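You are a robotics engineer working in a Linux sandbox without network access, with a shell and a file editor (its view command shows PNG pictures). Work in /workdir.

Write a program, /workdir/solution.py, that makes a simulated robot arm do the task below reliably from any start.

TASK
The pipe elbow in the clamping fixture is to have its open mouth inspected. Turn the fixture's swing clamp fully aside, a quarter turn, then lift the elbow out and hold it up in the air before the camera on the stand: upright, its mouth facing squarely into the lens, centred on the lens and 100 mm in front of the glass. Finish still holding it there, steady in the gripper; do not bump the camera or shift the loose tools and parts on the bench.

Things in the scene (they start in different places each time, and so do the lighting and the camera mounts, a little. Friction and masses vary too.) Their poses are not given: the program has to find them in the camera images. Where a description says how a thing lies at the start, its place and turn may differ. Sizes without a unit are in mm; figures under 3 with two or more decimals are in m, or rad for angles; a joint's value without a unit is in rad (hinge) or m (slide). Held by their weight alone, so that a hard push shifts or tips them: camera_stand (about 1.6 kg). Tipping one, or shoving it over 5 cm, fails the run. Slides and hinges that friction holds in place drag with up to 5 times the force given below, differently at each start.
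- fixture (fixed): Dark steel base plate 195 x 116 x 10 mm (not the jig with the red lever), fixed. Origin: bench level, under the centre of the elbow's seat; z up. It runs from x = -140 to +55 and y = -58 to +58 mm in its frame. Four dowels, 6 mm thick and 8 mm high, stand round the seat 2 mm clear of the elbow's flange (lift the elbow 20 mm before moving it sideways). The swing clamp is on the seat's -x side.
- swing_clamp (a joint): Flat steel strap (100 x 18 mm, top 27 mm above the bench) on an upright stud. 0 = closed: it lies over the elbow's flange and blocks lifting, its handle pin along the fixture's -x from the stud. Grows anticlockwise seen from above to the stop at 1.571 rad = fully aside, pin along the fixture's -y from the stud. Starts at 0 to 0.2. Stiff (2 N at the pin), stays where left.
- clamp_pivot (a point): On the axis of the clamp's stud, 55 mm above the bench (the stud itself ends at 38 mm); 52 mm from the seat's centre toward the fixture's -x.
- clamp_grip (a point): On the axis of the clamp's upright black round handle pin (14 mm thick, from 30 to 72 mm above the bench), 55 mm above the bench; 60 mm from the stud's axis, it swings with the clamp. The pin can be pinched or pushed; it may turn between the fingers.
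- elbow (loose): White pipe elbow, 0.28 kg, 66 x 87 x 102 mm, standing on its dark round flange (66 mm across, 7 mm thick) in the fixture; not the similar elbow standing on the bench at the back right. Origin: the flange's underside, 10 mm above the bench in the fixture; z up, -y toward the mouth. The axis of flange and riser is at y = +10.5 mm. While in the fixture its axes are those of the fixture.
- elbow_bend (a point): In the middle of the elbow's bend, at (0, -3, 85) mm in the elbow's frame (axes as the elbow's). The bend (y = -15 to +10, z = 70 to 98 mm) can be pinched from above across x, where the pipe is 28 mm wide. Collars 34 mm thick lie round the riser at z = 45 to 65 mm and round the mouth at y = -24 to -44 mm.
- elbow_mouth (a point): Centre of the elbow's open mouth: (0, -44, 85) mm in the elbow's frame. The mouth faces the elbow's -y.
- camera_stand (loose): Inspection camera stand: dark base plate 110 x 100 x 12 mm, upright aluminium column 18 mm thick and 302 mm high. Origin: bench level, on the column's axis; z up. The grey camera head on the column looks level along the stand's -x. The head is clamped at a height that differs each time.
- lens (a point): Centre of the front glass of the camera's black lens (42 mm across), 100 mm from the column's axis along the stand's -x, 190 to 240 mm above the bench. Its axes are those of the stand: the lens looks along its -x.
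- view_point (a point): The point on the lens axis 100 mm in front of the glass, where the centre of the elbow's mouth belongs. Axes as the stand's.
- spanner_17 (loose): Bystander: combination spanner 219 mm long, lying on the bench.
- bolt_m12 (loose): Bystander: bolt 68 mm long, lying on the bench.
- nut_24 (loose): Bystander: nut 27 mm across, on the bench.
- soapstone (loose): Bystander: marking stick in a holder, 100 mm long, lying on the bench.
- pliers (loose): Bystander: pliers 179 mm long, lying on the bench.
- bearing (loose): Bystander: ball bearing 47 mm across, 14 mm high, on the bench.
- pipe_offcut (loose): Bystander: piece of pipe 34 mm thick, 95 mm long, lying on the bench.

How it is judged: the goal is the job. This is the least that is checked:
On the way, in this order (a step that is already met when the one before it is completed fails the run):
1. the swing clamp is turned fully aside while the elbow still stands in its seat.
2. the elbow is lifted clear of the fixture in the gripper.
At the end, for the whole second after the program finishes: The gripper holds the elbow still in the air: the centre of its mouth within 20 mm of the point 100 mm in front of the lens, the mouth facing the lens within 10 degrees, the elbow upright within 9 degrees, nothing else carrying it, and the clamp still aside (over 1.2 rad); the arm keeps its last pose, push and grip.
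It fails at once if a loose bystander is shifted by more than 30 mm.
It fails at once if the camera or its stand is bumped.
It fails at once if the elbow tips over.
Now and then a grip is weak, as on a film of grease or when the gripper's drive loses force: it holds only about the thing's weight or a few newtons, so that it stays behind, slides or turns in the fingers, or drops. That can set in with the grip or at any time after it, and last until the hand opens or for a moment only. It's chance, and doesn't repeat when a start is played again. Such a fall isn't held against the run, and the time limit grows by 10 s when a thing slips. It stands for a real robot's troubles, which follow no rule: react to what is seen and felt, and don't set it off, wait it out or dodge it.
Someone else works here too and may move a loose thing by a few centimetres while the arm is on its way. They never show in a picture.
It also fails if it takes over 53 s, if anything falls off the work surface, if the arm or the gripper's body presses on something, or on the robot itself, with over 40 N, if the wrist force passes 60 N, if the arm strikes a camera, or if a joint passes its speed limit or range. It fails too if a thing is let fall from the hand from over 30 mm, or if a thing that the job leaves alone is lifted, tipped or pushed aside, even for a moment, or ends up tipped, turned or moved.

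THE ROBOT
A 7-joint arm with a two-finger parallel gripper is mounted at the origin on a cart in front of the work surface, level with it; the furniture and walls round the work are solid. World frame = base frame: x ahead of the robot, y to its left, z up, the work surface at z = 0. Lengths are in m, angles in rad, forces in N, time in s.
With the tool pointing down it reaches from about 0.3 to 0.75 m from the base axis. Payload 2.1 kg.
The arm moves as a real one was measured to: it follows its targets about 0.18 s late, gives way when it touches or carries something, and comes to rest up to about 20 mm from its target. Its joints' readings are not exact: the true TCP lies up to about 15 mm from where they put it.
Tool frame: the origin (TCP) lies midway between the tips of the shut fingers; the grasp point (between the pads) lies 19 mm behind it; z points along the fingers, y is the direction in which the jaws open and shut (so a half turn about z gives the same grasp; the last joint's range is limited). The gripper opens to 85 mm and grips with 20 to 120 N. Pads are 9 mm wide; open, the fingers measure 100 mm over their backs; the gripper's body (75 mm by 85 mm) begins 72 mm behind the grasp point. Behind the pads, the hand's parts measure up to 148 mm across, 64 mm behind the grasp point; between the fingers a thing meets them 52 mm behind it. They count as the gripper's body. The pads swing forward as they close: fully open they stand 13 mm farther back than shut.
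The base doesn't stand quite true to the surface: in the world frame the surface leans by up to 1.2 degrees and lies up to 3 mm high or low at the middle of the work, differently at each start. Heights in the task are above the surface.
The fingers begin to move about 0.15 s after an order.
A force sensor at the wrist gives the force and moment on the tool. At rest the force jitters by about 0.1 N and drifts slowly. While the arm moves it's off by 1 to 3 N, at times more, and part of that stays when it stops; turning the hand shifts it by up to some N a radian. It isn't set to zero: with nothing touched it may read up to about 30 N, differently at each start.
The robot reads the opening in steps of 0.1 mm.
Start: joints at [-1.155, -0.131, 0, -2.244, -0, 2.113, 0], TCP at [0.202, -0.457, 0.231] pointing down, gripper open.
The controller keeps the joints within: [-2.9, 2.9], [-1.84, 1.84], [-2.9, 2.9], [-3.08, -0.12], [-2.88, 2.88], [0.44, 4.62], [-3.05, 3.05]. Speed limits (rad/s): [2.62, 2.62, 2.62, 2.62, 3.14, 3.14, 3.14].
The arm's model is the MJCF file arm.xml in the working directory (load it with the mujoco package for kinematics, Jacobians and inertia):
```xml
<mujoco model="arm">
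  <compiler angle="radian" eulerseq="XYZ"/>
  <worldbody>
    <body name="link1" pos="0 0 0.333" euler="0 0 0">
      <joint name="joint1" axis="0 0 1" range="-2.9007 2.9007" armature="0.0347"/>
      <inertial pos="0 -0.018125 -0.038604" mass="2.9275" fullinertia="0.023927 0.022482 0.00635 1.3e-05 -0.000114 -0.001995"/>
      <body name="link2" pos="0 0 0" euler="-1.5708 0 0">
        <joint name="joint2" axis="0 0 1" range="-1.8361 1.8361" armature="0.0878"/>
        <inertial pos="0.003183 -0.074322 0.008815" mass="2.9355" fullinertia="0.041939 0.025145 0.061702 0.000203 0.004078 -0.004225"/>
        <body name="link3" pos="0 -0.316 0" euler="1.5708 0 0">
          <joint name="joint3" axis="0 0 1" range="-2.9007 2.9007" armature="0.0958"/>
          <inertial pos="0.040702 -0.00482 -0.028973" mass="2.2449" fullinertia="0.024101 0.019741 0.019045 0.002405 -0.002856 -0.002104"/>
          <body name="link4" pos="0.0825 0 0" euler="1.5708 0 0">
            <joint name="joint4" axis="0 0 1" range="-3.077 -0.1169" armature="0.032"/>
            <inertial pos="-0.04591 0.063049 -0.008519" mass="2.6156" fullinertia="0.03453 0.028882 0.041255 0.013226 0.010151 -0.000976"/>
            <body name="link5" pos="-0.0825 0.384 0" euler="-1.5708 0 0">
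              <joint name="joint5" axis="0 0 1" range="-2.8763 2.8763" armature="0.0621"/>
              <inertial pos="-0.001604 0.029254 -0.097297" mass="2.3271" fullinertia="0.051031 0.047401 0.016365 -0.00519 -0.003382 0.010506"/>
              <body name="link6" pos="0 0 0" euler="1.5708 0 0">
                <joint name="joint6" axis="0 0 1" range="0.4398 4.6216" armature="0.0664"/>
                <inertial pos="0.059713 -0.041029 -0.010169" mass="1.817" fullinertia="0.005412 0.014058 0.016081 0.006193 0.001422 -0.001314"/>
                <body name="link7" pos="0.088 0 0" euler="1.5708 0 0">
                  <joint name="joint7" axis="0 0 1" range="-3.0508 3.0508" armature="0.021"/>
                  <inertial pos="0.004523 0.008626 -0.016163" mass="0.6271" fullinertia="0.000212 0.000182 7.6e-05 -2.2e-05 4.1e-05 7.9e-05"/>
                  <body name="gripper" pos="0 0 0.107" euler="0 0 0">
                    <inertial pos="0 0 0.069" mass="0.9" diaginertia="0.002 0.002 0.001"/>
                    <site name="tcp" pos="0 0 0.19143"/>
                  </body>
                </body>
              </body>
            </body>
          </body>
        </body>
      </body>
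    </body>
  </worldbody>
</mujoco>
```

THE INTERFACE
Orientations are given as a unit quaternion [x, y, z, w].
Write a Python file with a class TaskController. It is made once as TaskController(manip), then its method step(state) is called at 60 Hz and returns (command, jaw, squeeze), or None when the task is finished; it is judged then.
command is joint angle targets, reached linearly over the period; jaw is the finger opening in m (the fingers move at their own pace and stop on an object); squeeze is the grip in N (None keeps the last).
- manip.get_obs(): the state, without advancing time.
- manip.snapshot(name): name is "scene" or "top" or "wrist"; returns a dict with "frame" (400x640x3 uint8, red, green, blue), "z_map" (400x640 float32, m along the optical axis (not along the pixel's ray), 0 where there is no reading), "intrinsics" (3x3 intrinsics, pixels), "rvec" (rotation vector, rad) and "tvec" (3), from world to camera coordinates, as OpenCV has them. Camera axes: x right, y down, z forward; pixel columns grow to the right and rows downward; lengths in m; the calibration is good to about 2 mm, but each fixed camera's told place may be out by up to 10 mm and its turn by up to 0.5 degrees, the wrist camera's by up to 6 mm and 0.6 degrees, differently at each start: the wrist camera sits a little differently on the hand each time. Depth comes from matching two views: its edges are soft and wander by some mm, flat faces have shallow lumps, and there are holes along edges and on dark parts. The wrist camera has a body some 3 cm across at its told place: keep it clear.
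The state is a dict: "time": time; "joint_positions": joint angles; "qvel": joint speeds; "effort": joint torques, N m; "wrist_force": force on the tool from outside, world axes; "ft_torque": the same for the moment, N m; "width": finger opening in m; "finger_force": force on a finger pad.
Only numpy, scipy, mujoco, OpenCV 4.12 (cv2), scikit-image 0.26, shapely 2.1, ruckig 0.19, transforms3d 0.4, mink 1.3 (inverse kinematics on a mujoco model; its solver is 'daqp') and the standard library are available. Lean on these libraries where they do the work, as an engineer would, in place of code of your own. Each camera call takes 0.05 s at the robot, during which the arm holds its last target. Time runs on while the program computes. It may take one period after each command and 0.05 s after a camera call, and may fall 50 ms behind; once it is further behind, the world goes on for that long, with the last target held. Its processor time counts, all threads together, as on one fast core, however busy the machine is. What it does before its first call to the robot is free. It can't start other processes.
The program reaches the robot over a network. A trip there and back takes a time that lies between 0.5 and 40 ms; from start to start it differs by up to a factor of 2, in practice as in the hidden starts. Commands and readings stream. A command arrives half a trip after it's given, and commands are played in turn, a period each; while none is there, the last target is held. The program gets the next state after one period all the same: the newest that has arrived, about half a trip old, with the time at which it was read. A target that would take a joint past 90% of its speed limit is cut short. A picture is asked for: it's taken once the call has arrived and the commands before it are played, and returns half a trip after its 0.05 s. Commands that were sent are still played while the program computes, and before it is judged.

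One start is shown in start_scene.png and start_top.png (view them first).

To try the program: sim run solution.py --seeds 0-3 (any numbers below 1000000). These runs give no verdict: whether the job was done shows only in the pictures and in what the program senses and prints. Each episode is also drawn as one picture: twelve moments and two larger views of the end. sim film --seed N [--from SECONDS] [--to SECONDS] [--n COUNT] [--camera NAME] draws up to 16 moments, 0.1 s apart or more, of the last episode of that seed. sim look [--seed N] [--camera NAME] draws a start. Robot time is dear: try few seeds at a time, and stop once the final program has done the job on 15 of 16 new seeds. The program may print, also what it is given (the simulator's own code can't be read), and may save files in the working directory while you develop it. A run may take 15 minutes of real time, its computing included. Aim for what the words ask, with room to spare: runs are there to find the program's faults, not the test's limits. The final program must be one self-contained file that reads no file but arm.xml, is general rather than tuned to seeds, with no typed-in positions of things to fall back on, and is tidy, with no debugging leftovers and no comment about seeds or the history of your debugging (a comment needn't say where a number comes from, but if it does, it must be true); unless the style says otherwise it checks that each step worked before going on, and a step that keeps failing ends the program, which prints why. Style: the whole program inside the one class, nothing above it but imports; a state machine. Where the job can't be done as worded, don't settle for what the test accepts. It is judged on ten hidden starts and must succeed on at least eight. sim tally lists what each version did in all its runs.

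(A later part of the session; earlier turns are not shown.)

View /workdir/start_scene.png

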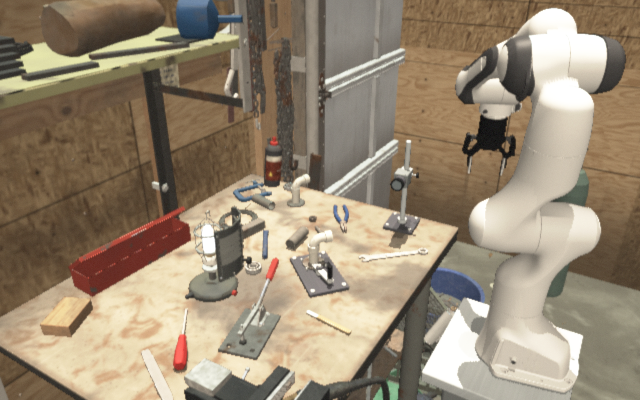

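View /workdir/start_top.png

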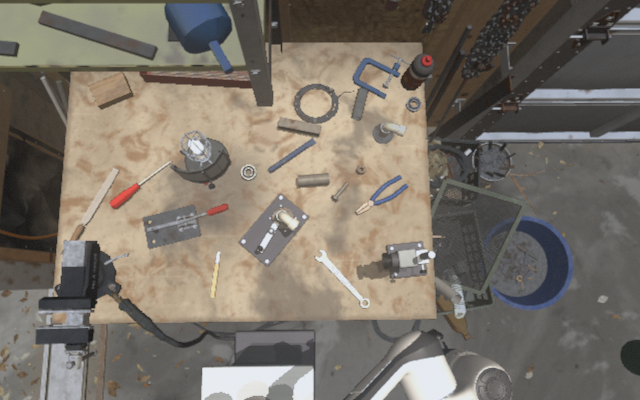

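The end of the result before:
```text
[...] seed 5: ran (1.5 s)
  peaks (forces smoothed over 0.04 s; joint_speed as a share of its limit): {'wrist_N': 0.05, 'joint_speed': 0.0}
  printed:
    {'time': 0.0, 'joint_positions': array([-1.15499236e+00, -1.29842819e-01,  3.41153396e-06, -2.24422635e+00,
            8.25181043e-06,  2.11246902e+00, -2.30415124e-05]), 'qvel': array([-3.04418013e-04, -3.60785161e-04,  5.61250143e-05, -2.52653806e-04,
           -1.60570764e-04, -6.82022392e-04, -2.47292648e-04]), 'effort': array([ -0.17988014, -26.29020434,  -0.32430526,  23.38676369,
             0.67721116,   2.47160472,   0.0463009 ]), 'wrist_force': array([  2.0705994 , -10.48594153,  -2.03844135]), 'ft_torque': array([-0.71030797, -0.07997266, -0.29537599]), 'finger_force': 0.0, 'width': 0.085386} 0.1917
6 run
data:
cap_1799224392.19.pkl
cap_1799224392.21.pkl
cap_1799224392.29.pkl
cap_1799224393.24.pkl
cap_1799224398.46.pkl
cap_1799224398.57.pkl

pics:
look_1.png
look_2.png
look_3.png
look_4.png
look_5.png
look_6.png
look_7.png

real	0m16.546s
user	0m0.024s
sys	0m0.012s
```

```bash
cd /workdir; cat > u.py <<'E'
import numpy as np, cv2, pickle, glob, mujoco
np.set_printoptions(precision=4,suppress=True,linewidth=160)
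M=mujoco.MjModel.from_xml_path('/workdir/arm.xml');D=mujoco.MjData(M)
def fk(q):
    D.qpos[:]=q;mujoco.mj_kinematics(M,D);return D.site_xpos[0].copy(),D.site_xmat[0].reshape(3,3).copy()
def cam(s):
    R=cv2.Rodrigues(np.array(s['rvec'],float))[0];return R.T,-R.T@np.ravel(s['tvec'])
def cloud(s):
    K=s['intrinsics'];z=s['z_map'];v,u=np.mgrid[:400,:640]
    P=np.stack([(u-K[0,2])/K[0,0]*z,(v-K[1,2])/K[1,1]*z,z],-1);R,c=cam(s)
    return P@R.T+c,z>0
def hm(s,lo=-.02,hi=.32):
    P,ok=cloud(s);h=np.clip((P[...,2]-lo)/(hi-lo),0,1);im=cv2.applyColorMap((h*255).astype('u1'),cv2.COLORMAP_TURBO);im[~ok]=0;return im
E
python -c "
from u import *
fs=sorted(glob.glob('data/cap*'))
for f in fs:
    d=pickle.load(open(f,'rb'))
    p,R=fk(d['st']['joint_positions'])
    for n in ('top','scene','wrist'):
        Rc,c=cam(d[n]);print(n,c,Rc[:,2],d[n]['intrinsics'].ravel())
    print(R.T@(c-p),R.T@Rc)
print(p,R)
cv2.imwrite('m.png',np.vstack([np.hstack([d[n]['frame'][...,::-1],hm(d[n])]) for n in ('top','scene','wrist')]))
"
```

View /workdir/m.png

```text
top [ 0.3757 -0.1756  1.4744] [ 0.1854  0.0172 -0.9825] [490.7226   0.     314.9827   0.     490.7226 192.1385   0.       0.       1.    ]
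scene [-0.0931  1.0154  0.8959] [ 0.4514 -0.7507 -0.4824] [521.1027   0.     316.4381   0.     521.1027 199.8994   0.       0.       1.    ]
wrist [ 0.1583 -0.387   0.4012] [ 0.115  -0.2623 -0.9581] [314.2411   0.     326.0864   0.     314.2411 200.5889   0.       0.       1.    ]
[-0.082   0.0115 -0.1706] [[ 0.0006  0.9576  0.2882]
 [-1.      0.0005  0.0007]
 [ 0.0006 -0.2882  0.9576]]
top [ 0.3666 -0.1638  1.4628] [ 0.1873  0.0062 -0.9823] [490.7226   0.     314.9827   0.     490.7226 192.1385   0.       0.       1.    ]
scene [-0.0967  1.0353  0.8775] [ 0.4633 -0.7582 -0.4589] [521.1027   0.     316.4381   0.     521.1027 199.8994   0.       0.       1.    ]
wrist [ 0.1584 -0.387   0.4012] [ 0.115  -0.2623 -0.9581] [314.2411   0.     326.0864   0.     314.2411 200.5889   0.       0.       1.    ]
[-0.082   0.0115 -0.1706] [[ 0.0006  0.9576  0.2882]
 [-1.      0.0004  0.0007]
 [ 0.0006 -0.2882  0.9576]]
top [ 0.4151 -0.1441  1.4463] [ 0.1444 -0.0052 -0.9895] [490.7226   0.     314.9827   0.     490.7226 192.1385   0.       0.       1.    ]
scene [-0.0515  1.0454  0.8868] [ 0.4508 -0.7549 -0.4763] [521.1027   0.     316.4381   0.     521.1027 199.8994   0.       0.       1.    ]
wrist [ 0.1583 -0.387   0.4012] [ 0.115  -0.2623 -0.9581] [314.2411   0.     326.0864   0.     314.2411 200.5889   0.       0.       1.    ]
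[-0.082   0.0115 -0.1706] [[ 0.0006  0.9576  0.2882]
 [-1.      0.0004  0.0007]
 [ 0.0006 -0.2882  0.9576]]
top [ 0.3968 -0.1527  1.4532] [ 0.1842  0.0088 -0.9828] [490.7226   0.     314.9827   0.     490.7226 192.1385   0.       0.       1.    ]
scene [-0.0837  1.015   0.8941] [ 0.4377 -0.7619 -0.4775] [521.1027   0.     316.4381   0.     521.1027 199.8994   0.       0.       1.    ]
wrist [ 0.1584 -0.387   0.4012] [ 0.115  -0.2623 -0.9581] [314.2411   0.     326.0864   0.     314.2411 200.5889   0.       0.       1.    ]
[-0.082   0.0115 -0.1706] [[ 0.0006  0.9576  0.2882]
 [-1.      0.0004  0.0007]
 [ 0.0006 -0.2882  0.9576]]
top [ 0.4111 -0.143   1.4431] [ 0.1748 -0.0126 -0.9845] [490.7226   0.     314.9827   0.     490.7226 192.1385   0.       0.       1.    ]
scene [-0.0624  1.0531  0.909 ] [ 0.4409 -0.7599 -0.4776] [521.1027   0.     316.4381   0.     521.1027 199.8994   0.       0.       1.    ]
wrist [ 0.1583 -0.387   0.4012] [ 0.115  -0.2623 -0.9581] [314.2411   0.     326.0864   0.     314.2411 200.5889   0.       0.       1.    ]
[-0.082   0.0115 -0.1706] [[ 0.0006  0.9576  0.2882]
 [-1.      0.0004  0.0007]
 [ 0.0006 -0.2882  0.9576]]
top [ 0.3704 -0.1739  1.4679] [ 0.1922  0.012  -0.9813] [490.7226   0.     314.9827   0.     490.7226 192.1385   0.       0.       1.    ]
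scene [-0.0749  1.0398  0.8977] [ 0.4661 -0.7556 -0.4603] [521.1027   0.     316.4381   0.     521.1027 199.8994   0.       0.       1.    ]
wrist [ 0.1583 -0.387   0.4012] [ 0.115  -0.2623 -0.9581] [314.2411   0.     326.0864   0.     314.2411 200.5889   0.       0.       1.    ]
[-0.082   0.0115 -0.1706] [[ 0.0006  0.9576  0.2882]
 [-1.      0.0005  0.0008]
 [ 0.0006 -0.2882  0.9576]]
[ 0.2018 -0.4571  0.2304] [[ 0.4039 -0.9148 -0.0008]
 [-0.9148 -0.4039  0.0018]
 [-0.0019 -0.     -1.    ]]
```

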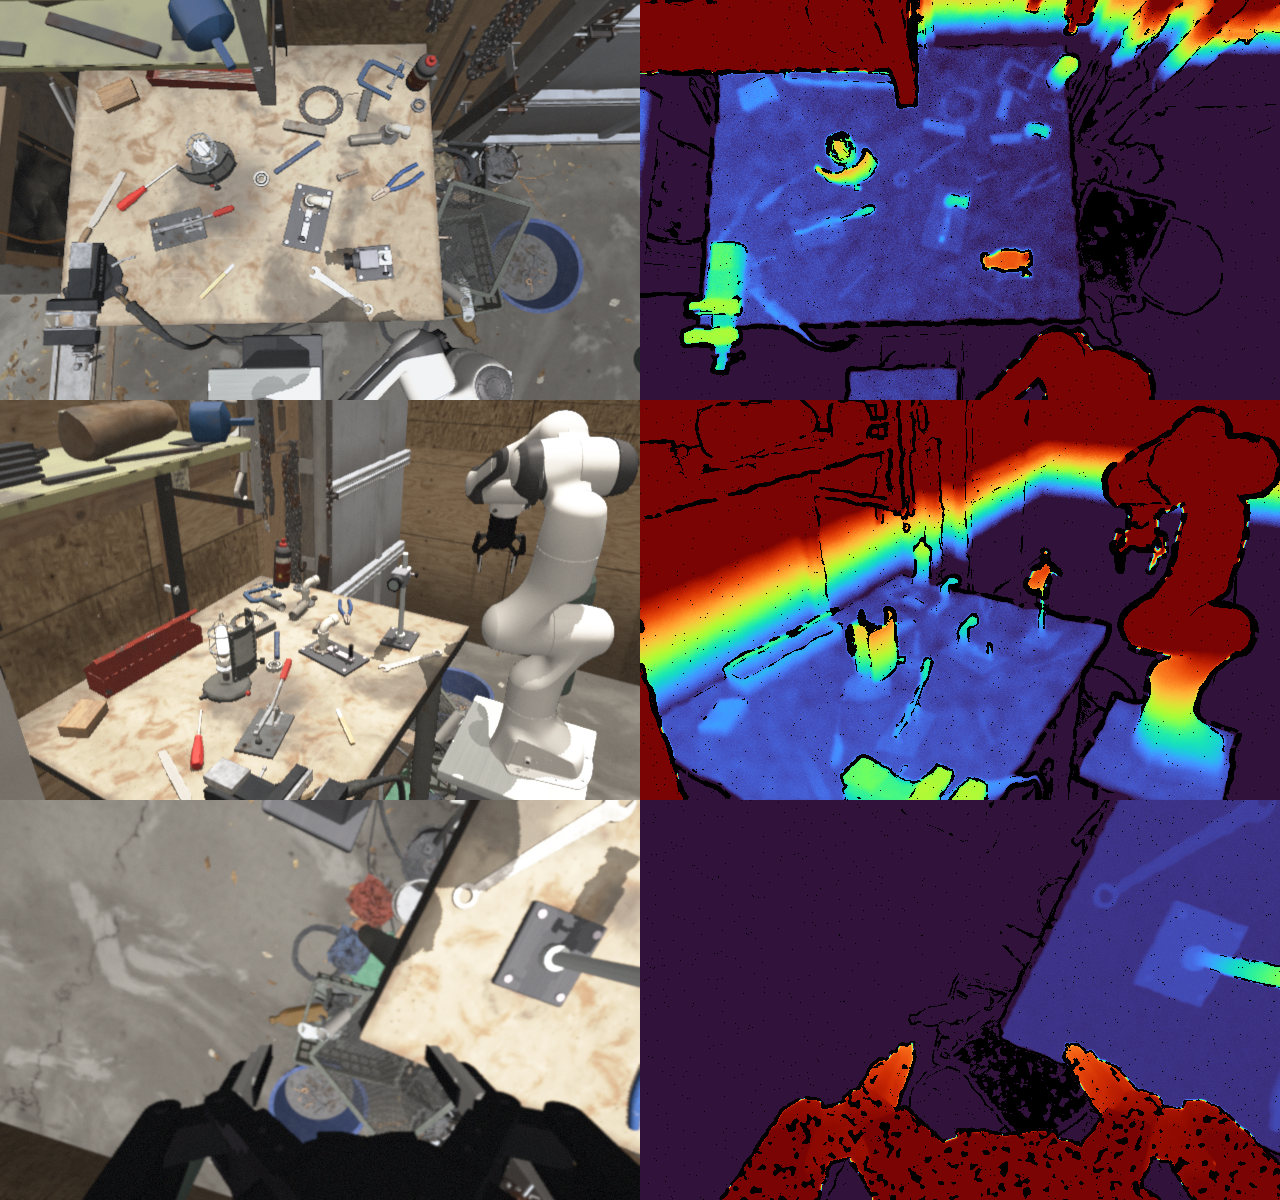

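```bash
cd /workdir; time (for s in $(seq 7 36); do sim look --seed $s --camera top >/dev/null; done); python -c "
import cv2,numpy as np
im=[cv2.resize(cv2.imread(f'pics/look_{i}.png')[140:330,215:465],None,fx=1.3,fy=1.3) for i in range(8,38)]
cv2.imwrite('m.png',np.vstack([np.hstack(im[i:i+5]) for i in range(0,30,5)]))"
```

View /workdir/m.png

```text

real	2m10.471s
user	0m0.848s
sys	0m0.485s
```

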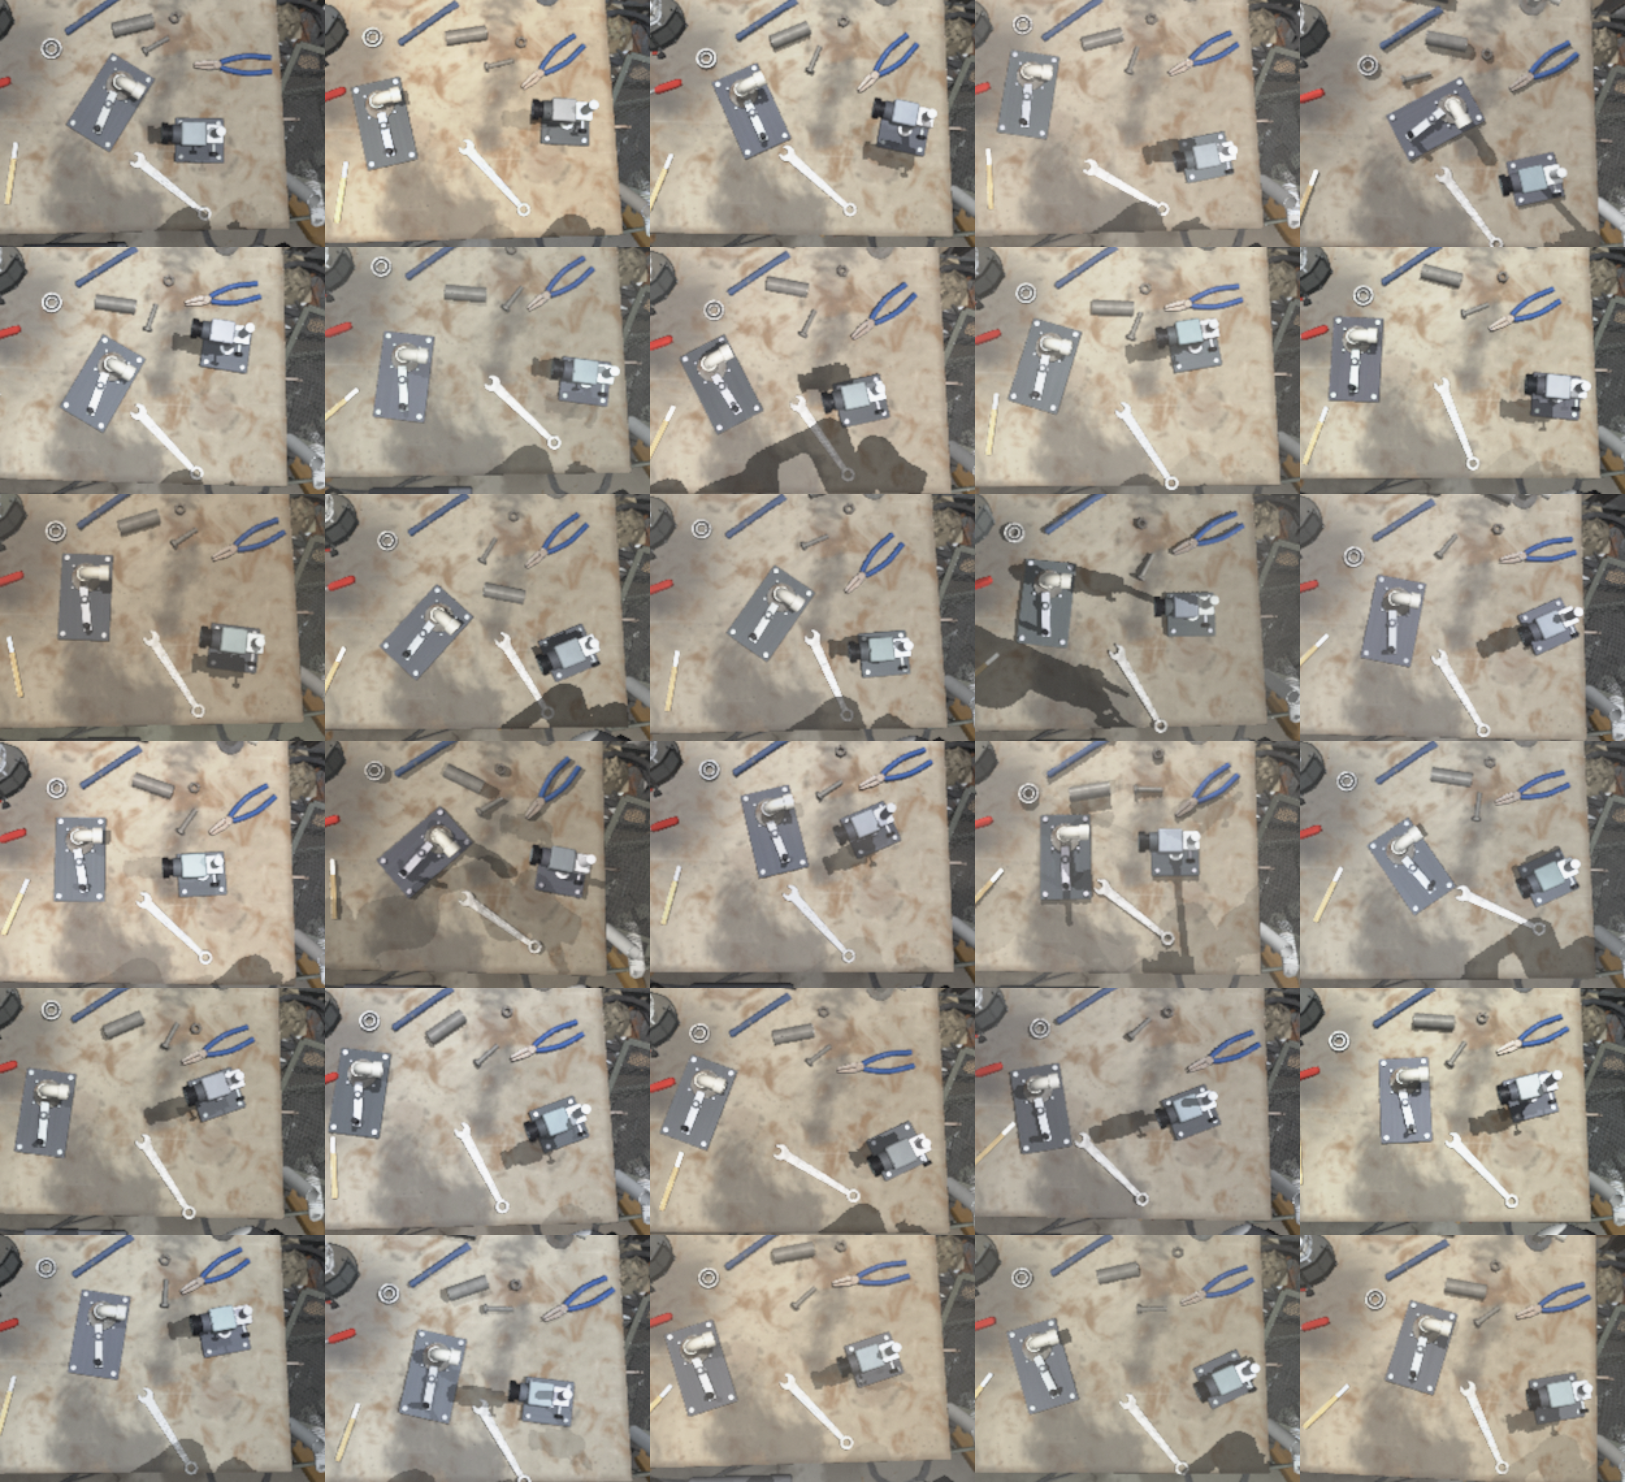

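```bash
cd /workdir; cat > ex1.py <<'E'
import numpy as np, pickle, time, cv2, mujoco
from scipy import ndimage
from scipy.spatial.transform import Rotation as Rot
M=mujoco.MjModel.from_xml_path('arm.xml');D=mujoco.MjData(M)
def fk(q):
    D.qpos[:]=q;mujoco.mj_kinematics(M,D);mujoco.mj_comPos(M,D);return D.site_xpos[0].copy(),D.site_xmat[0].reshape(3,3).copy()
def ik(q,p,R):
    q=q.copy();J=np.zeros((6,7))
    for i in range(6):
        p0,R0=fk(q);mujoco.mj_jacSite(M,D,J[:3],J[3:],0)
        e=np.r_[p-p0,Rot.from_matrix(R@R0.T).as_rotvec()]
        k=[0,1,3,4,5,6];q[k]+=np.linalg.solve(J[:,k],e)
    return q
def down(y): return np.array([[np.cos(y),np.sin(y),0],[np.sin(y),-np.cos(y),0],[0,0,-1]])
def cloud(s):
    K=s['intrinsics'];z=s['z_map'];v,u=np.mgrid[:400,:640]
    P=np.stack([(u-K[0,2])/K[0,0]*z,(v-K[1,2])/K[1,1]*z,z],-1);R=cv2.Rodrigues(np.array(s['rvec'],float))[0]
    return (P-np.ravel(s['tvec']))@R,z>0
def blob(P,ok,lo,hi,near):
    lab,n=ndimage.label(ok&(P[...,2]>lo)&(P[...,2]<hi))
    c=[P[lab==i].mean(0) for i in range(1,n+1) if (lab==i).sum()>80]
    return min(c,key=lambda c:np.hypot(*(c[:2]-near)))
class TaskController:
    def __init__(s,m): s.m=m;s.g=s.run();s.log=[];s.shots=[];s.jaw=.085
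    def step(s,st):
        s.st=st;q=next(s.g,None)
        if q is None:
            pickle.dump((s.log,s.shots),open(f'data/ex1_{time.time():.2f}.pkl','wb'));return None
        s.log.append((st,q.copy()));return q,s.jaw,40
    def move(s,p,y,T,w=1.0):
        p=np.array(p);n=int(T*60)
        for i in range(1,n+1):
            u=i/n;u=u**3*(10-15*u+6*u*u)
            s.q=ik(s.q,s.p+(p-s.p)*u,down(s.y+(y-s.y)*u));yield s.q
        s.p,s.y=p,y
        for i in range(int(w*60)): yield s.q
    def shot(s,n='wrist'): s.shots.append((n,s.m.snapshot(n),s.st))
    def run(s):
        s.q=s.st['joint_positions'].copy();s.p,R=fk(s.q);s.y=np.arctan2(R[1,0],R[0,0])
        s.shot('top');P,ok=cloud(s.shots[0][1])
        e=blob(P,ok,.075,.14,(.55,-.1));c=blob(P,ok,.18,.29,(.45,-.35));print(e,c)
        yield from s.move([*s.p[:2],.36],s.y,1,0)
        yield from s.move([c[0],c[1]+.0,.36],-1.57,1.5);s.shot()
        yield from s.move([c[0],c[1]+.12,.34],-1.57,1);s.shot();s.shot('top');s.shot('scene')
        yield from s.move([e[0]-.03,e[1]+.02,.34],-1.57,1);s.shot()
        yield from s.move([e[0]-.03,e[1]+.02,.16],-1.57,1.2);s.shot()
        s.jaw=0
        yield from s.move(s.p+[.01,0,0],-1.57,.5);s.shot()
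        s.jaw=.01
        yield from s.move(s.p+[0,.005,0],-1.57,.5);s.shot();s.shot('scene')
        yield from s.move(s.p,-.5,1.2);s.shot();s.shot('scene')
        yield from s.move(s.p+[-.06,0,0],-2.5,2);s.shot();s.shot('scene')
E
sim run ex1.py --seeds 0-1; ls data pics | grep -v look
```

```text
seed 0: ran (20.35 s, 0.19 s of it while the program computed)
  peaks (forces smoothed over 0.04 s; joint_speed as a share of its limit): {'wrist_N': 1.62, 'joint_speed': 0.58}
  printed:
    [ 0.59585237 -0.18118225  0.10014354] [ 0.54157925 -0.31042428  0.21382375]
seed 1: ran (20.58 s, 0.33 s of it while the program computed)
  peaks (forces smoothed over 0.04 s; joint_speed as a share of its limit): {'wrist_N': 2.39, 'joint_speed': 0.58}
  printed:
    [ 0.56827848 -0.06457496  0.09640567] [ 0.48113149 -0.39105701  0.24419135]
seed 0 drawn, picture: /workdir/pics/film_8_0.png
seed 1 drawn, picture: /workdir/pics/film_8_1.png
2 run
data:
cap_1799224392.19.pkl
cap_1799224392.21.pkl
cap_1799224392.29.pkl
cap_1799224393.24.pkl
cap_1799224398.46.pkl
cap_1799224398.57.pkl
ex1_1799224874.58.pkl
ex1_1799224874.80.pkl

pics:
film_8_0.png
film_8_1.png
```

```bash
cd /workdir; python -c "
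from u import *
for k,f in enumerate(sorted(glob.glob('data/ex1*'))):
    log,sh=pickle.load(open(f,'rb'))
    W=[s for n,s,st in sh if n=='wrist']
    rows=[np.hstack([s['frame'][...,::-1],hm(s,-.02,.3 if i<2 else .14)]) for i,s in enumerate(W)]
    cv2.imwrite(f'm{k}.png',np.vstack(rows[:4]));cv2.imwrite(f'n{k}.png',np.vstack(rows[4:]))
    for st,q in log[::20]:
        p,R=fk(st['joint_positions']);p2,R2=fk(q)
        if k==0:print(round(st['time'],2),(st['joint_positions']-q)*1e3//.1/10,((p-p2)*1e3).round(1),st['wrist_force'].round(1),st['width'])
"
```

View /workdir/m0.png

View /workdir/n0.png

View /workdir/pics/film_8_0.png

```text
0.0 [-0.1  1.5  0.   2.1  0.  -2.6 -0.1] [ 0. -0. -0.] [  4.6   8.9 -14.9] 0.085386
0.58 [  0.   28.9  -0.1 -48.8   0.   75.9  -0.1] [  0.   -0.  -30.4] [  4.3   9.1 -15.5] 0.08504400000000001
0.92 [   0.    37.2   -0.1 -121.1    0.   152.3   -0.1] [  0.6  -1.4 -63. ] [  4.3   8.3 -16.7] 0.08504400000000001
1.25 [  0.   -6.4  -0.1 -41.1  -0.1  43.3  -0.1] [  0.1  -0.2 -12.7] [  4.2   9.2 -13.6] 0.08504400000000001
1.58 [-61.4 -11.9  -0.1 -25.3   0.   23.3 -99.3] [-28.1 -12.5  -4.2] [  3.7   9.  -14.9] 0.08504400000000001
1.92 [-169.7  -77.1    0.   -97.3    0.    29.  -278.4] [-83.4 -33.1  -4.8] [  4.5   8.3 -14.5] 0.08504400000000001
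2.25 [-137.5 -167.5    3.1 -214.6    0.    64.4 -254.5] [-84.4 -28.1  -3.9] [  5.7   9.  -13.6] 0.08504400000000001
2.58 [ -40.2 -105.4    5.4 -160.9    0.    68.7  -98.8] [-33.7  -4.4  -7.1] [  5.5   9.5 -14.7] 0.08504400000000001
2.92 [ -1.3 -15.    5.1 -45.5   0.   35.9 -20. ] [-0.5  3.1 -9.3] [  5.4   8.8 -15.2] 0.08504400000000001
3.25 [ -1.3 -11.7   3.9 -33.1   0.   27.9 -18.1] [ 0.1  1.9 -6.1] [  4.9   8.8 -14.9] 0.08504400000000001
3.58 [ -1.3 -11.8   3.9 -33.    0.   27.7 -18. ] [ 0.   1.9 -6.1] [  4.8   8.8 -15. ] 0.08504400000000001
3.98 [ -9.   -1.9   3.9 -17.1   0.   21.7 -25.7] [ 0.  -3.6 -5.1] [  4.8   8.9 -15. ] 0.08504400000000001
4.32 [-72.8  87.4   3.9 122.3   0.  -33.1 -85.6] [  4.8 -49.2   2.7] [  4.8   7.6 -14.7] 0.08504400000000001
4.65 [-44.6  84.3   3.9 113.2   0.  -49.4 -60.2] [ 10.2 -29.3   0.6] [  5.6   9.5 -15.4] 0.08504400000000001
4.98 [  0.8  31.9   3.8  36.7  -0.1 -25.  -16.1] [ 4.6  1.2 -3. ] [  4.8   9.  -14.9] 0.08504400000000001
5.32 [  0.8  28.6   2.7  29.2   0.  -20.8 -16.1] [ 3.4  1.  -4.3] [  4.7   8.8 -15. ] 0.08504400000000001
5.65 [  0.8  28.6   2.7  29.1   0.  -20.7 -16.1] [ 3.4  1.  -4.3] [  4.6   8.9 -14.8] 0.08504400000000001
6.19 [ -2.   26.7   2.7  26.7   0.  -20.3 -19. ] [ 2.3 -0.3 -4.3] [  4.7   8.8 -15.1] 0.08504400000000001
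6.53 [-28.1   5.2   2.7   0.    0.  -13.7 -43.1] [ -8.5 -12.7  -4.2] [  4.2   8.  -15. ] 0.08504400000000001
6.86 [-18.  -15.8   2.7 -26.7   0.   -4.2 -33.6] [-11.6  -5.9  -3.9] [  5.    8.9 -14.4] 0.08504400000000001
7.19 [ -3.8 -13.3   2.7 -26.5  -0.1  -1.6 -20. ] [-8.4  1.8 -5. ] [  4.7   8.8 -14.8] 0.08504400000000001
7.53 [ -3.8 -12.3   2.7 -25.2  -0.1  -1.6 -19.9] [-8.   1.7 -5. ] [  4.8   9.  -15. ] 0.08504400000000001
7.86 [ -3.8 -12.3   2.7 -25.1   0.   -1.6 -19.9] [-8.   1.7 -5. ] [  4.8   9.  -15. ] 0.08504400000000001
8.26 [ -3.8 -12.5   2.7 -12.6  -0.1 -14.4 -19.9] [-8.   1.7  0. ] [  5.    9.  -14.9] 0.08504400000000001
8.59 [  -3.8  -17.2    2.7  105.4   -0.1 -130.9  -19.8] [-2.4  0.1 49. ] [  4.8   8.7 -14.3] 0.08504400000000001
8.93 [  -3.8  -35.3    2.7   94.2    0.  -138.5  -19.8] [ 2.1 -1.2 52.1] [  3.9   8.5 -14.4] 0.08504400000000001
9.26 [ -3.8   7.6   2.7  22.9   0.  -33.3 -19.8] [-0.7 -0.3  2.8] [  4.9   8.8 -15.9] 0.08504400000000001
9.59 [ -3.8  18.8   2.7  12.8   0.  -12.3 -19.9] [-1.1 -0.2 -6.5] [  4.9   8.8 -15.1] 0.08504400000000001
9.93 [ -3.8  18.8   2.7  12.8   0.  -12.  -19.8] [-1.  -0.2 -6.5] [  4.9   8.8 -15.1] 0.08504400000000001
10.26 [ -3.8  18.8   2.7  12.8  -0.1 -12.1 -19.8] [-1.  -0.3 -6.5] [  4.7   8.9 -15. ] 0.08504400000000001
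10.66 [ -7.2  -0.9   2.6 -15.1   0.   -3.5 -23.1] [-8.3 -0.3 -6.4] [  5.    8.6 -15.1] 0.06657600000000001
10.99 [ -5.9  -8.    2.7 -20.6   0.    0.2 -21.4] [-8.3  0.5 -4.4] [  4.7   9.  -15.1] 0.016644000000000003
11.32 [ -5.3  -8.    2.6 -19.3   0.    0.2 -20.9] [-7.6  0.6 -3.8] [  4.6   8.9 -15.1] 0.0
11.66 [ -5.3  -8.    2.7 -19.3   0.    0.2 -20.9] [-7.6  0.6 -3.8] [  4.7   8.8 -15. ] 0.0
12.07 [ -6.6  -7.4   2.7 -18.4   0.    0.  -22.2] [-7.6 -0.2 -3.8] [  4.8   8.7 -15.1] 0.0
12.4 [ -9.6  -4.3   2.7 -14.    0.   -1.3 -24.9] [-7.  -2.2 -3.8] [  4.3   9.  -15.1] 0.010032000000000001
12.73 [ -4.7  -4.3   2.7 -14.    0.   -1.3 -20.4] [-6.2  0.6 -3.8] [  4.7   8.9 -15. ] 0.010032000000000001
13.07 [ -4.7  -4.2   2.7 -14.   -0.1  -1.3 -20.5] [-6.2  0.6 -3.8] [  5.    8.9 -14.9] 0.010032000000000001
13.4 [ -4.7  -4.3   2.7 -14.    0.   -1.3 -20.5] [-6.2  0.6 -3.8] [  4.8   8.9 -14.9] 0.010032000000000001
13.87 [ -4.4  -4.3   2.7 -14.    0.   -1.4 106.5] [-6.2  0.7 -3.8] [  4.6   8.8 -14.9] 0.010032000000000001
14.2 [ -1.9  -4.3   2.7 -14.    0.   -1.3 353.8] [-5.8  2.1 -3.8] [  4.6   9.2 -14.9] 0.010032000000000001
14.53 [ -1.9  -4.2   2.7 -14.    0.   -1.3 257.4] [-5.8  2.1 -3.8] [  4.7   9.3 -14.5] 0.010032000000000001
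14.87 [ -1.9  -4.3   2.7 -14.1   0.   -1.3  45.6] [-5.8  2.2 -3.8] [  4.    8.7 -15.3] 0.010032000000000001
15.2 [ -1.9  -4.3   2.7 -14.    0.   -1.3  22.8] [-5.8  2.1 -3.8] [  4.1   8.7 -14.9] 0.010032000000000001
15.53 [ -1.9  -4.2   2.7 -14.    0.   -1.3  21.8] [-5.8  2.1 -3.8] [  4.2   8.8 -14.9] 0.010032000000000001
16.01 [ -1.9  -4.    2.7 -13.6   0.   -1.5  18.2] [-5.7  2.2 -3.8] [  4.2   8.9 -14.9] 0.010032000000000001
16.34 [   0.1    8.5    2.7    4.     0.    -6.7 -126.3] [-1.1  2.1 -3.8] [  4.4   8.6 -14.9] 0.010032000000000001
16.68 [   6.3   44.3    2.3   53.2    0.   -21.1 -322.7] [11.8  2.  -4.3] [  4.2   9.6 -14.2] 0.010032000000000001
17.01 [  11.5   72.8    0.1   82.6    0.   -30.3 -410.6] [18.5  1.7 -8.1] [  5.1   7.9 -14.7] 0.010032000000000001
17.34 [  11.2   63.8   -0.4   71.5    0.   -29.7 -336. ] [15.3  1.8 -6.8] [  4.8   8.4 -15.6] 0.010032000000000001
17.68 [   8.3   45.1   -0.4   46.1    0.   -24.3 -152.1] [ 8.   2.1 -6.7] [  4.1   9.5 -15.1] 0.010032000000000001
18.01 [  5.7  32.6  -0.4  29.3   0.  -20.3 -28.2] [ 3.1  2.1 -6.7] [  4.8   8.7 -14.9] 0.010032000000000001
18.34 [  5.1  31.9  -0.4  28.    0.  -19.7 -16.9] [ 2.7  1.9 -6.8] [  5.1   8.4 -14.9] 0.010032000000000001
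18.68 [  5.1  31.9  -0.4  28.    0.  -19.7 -16.4] [ 2.7  1.9 -6.8] [  5.1   8.5 -14.9] 0.010032000000000001
```

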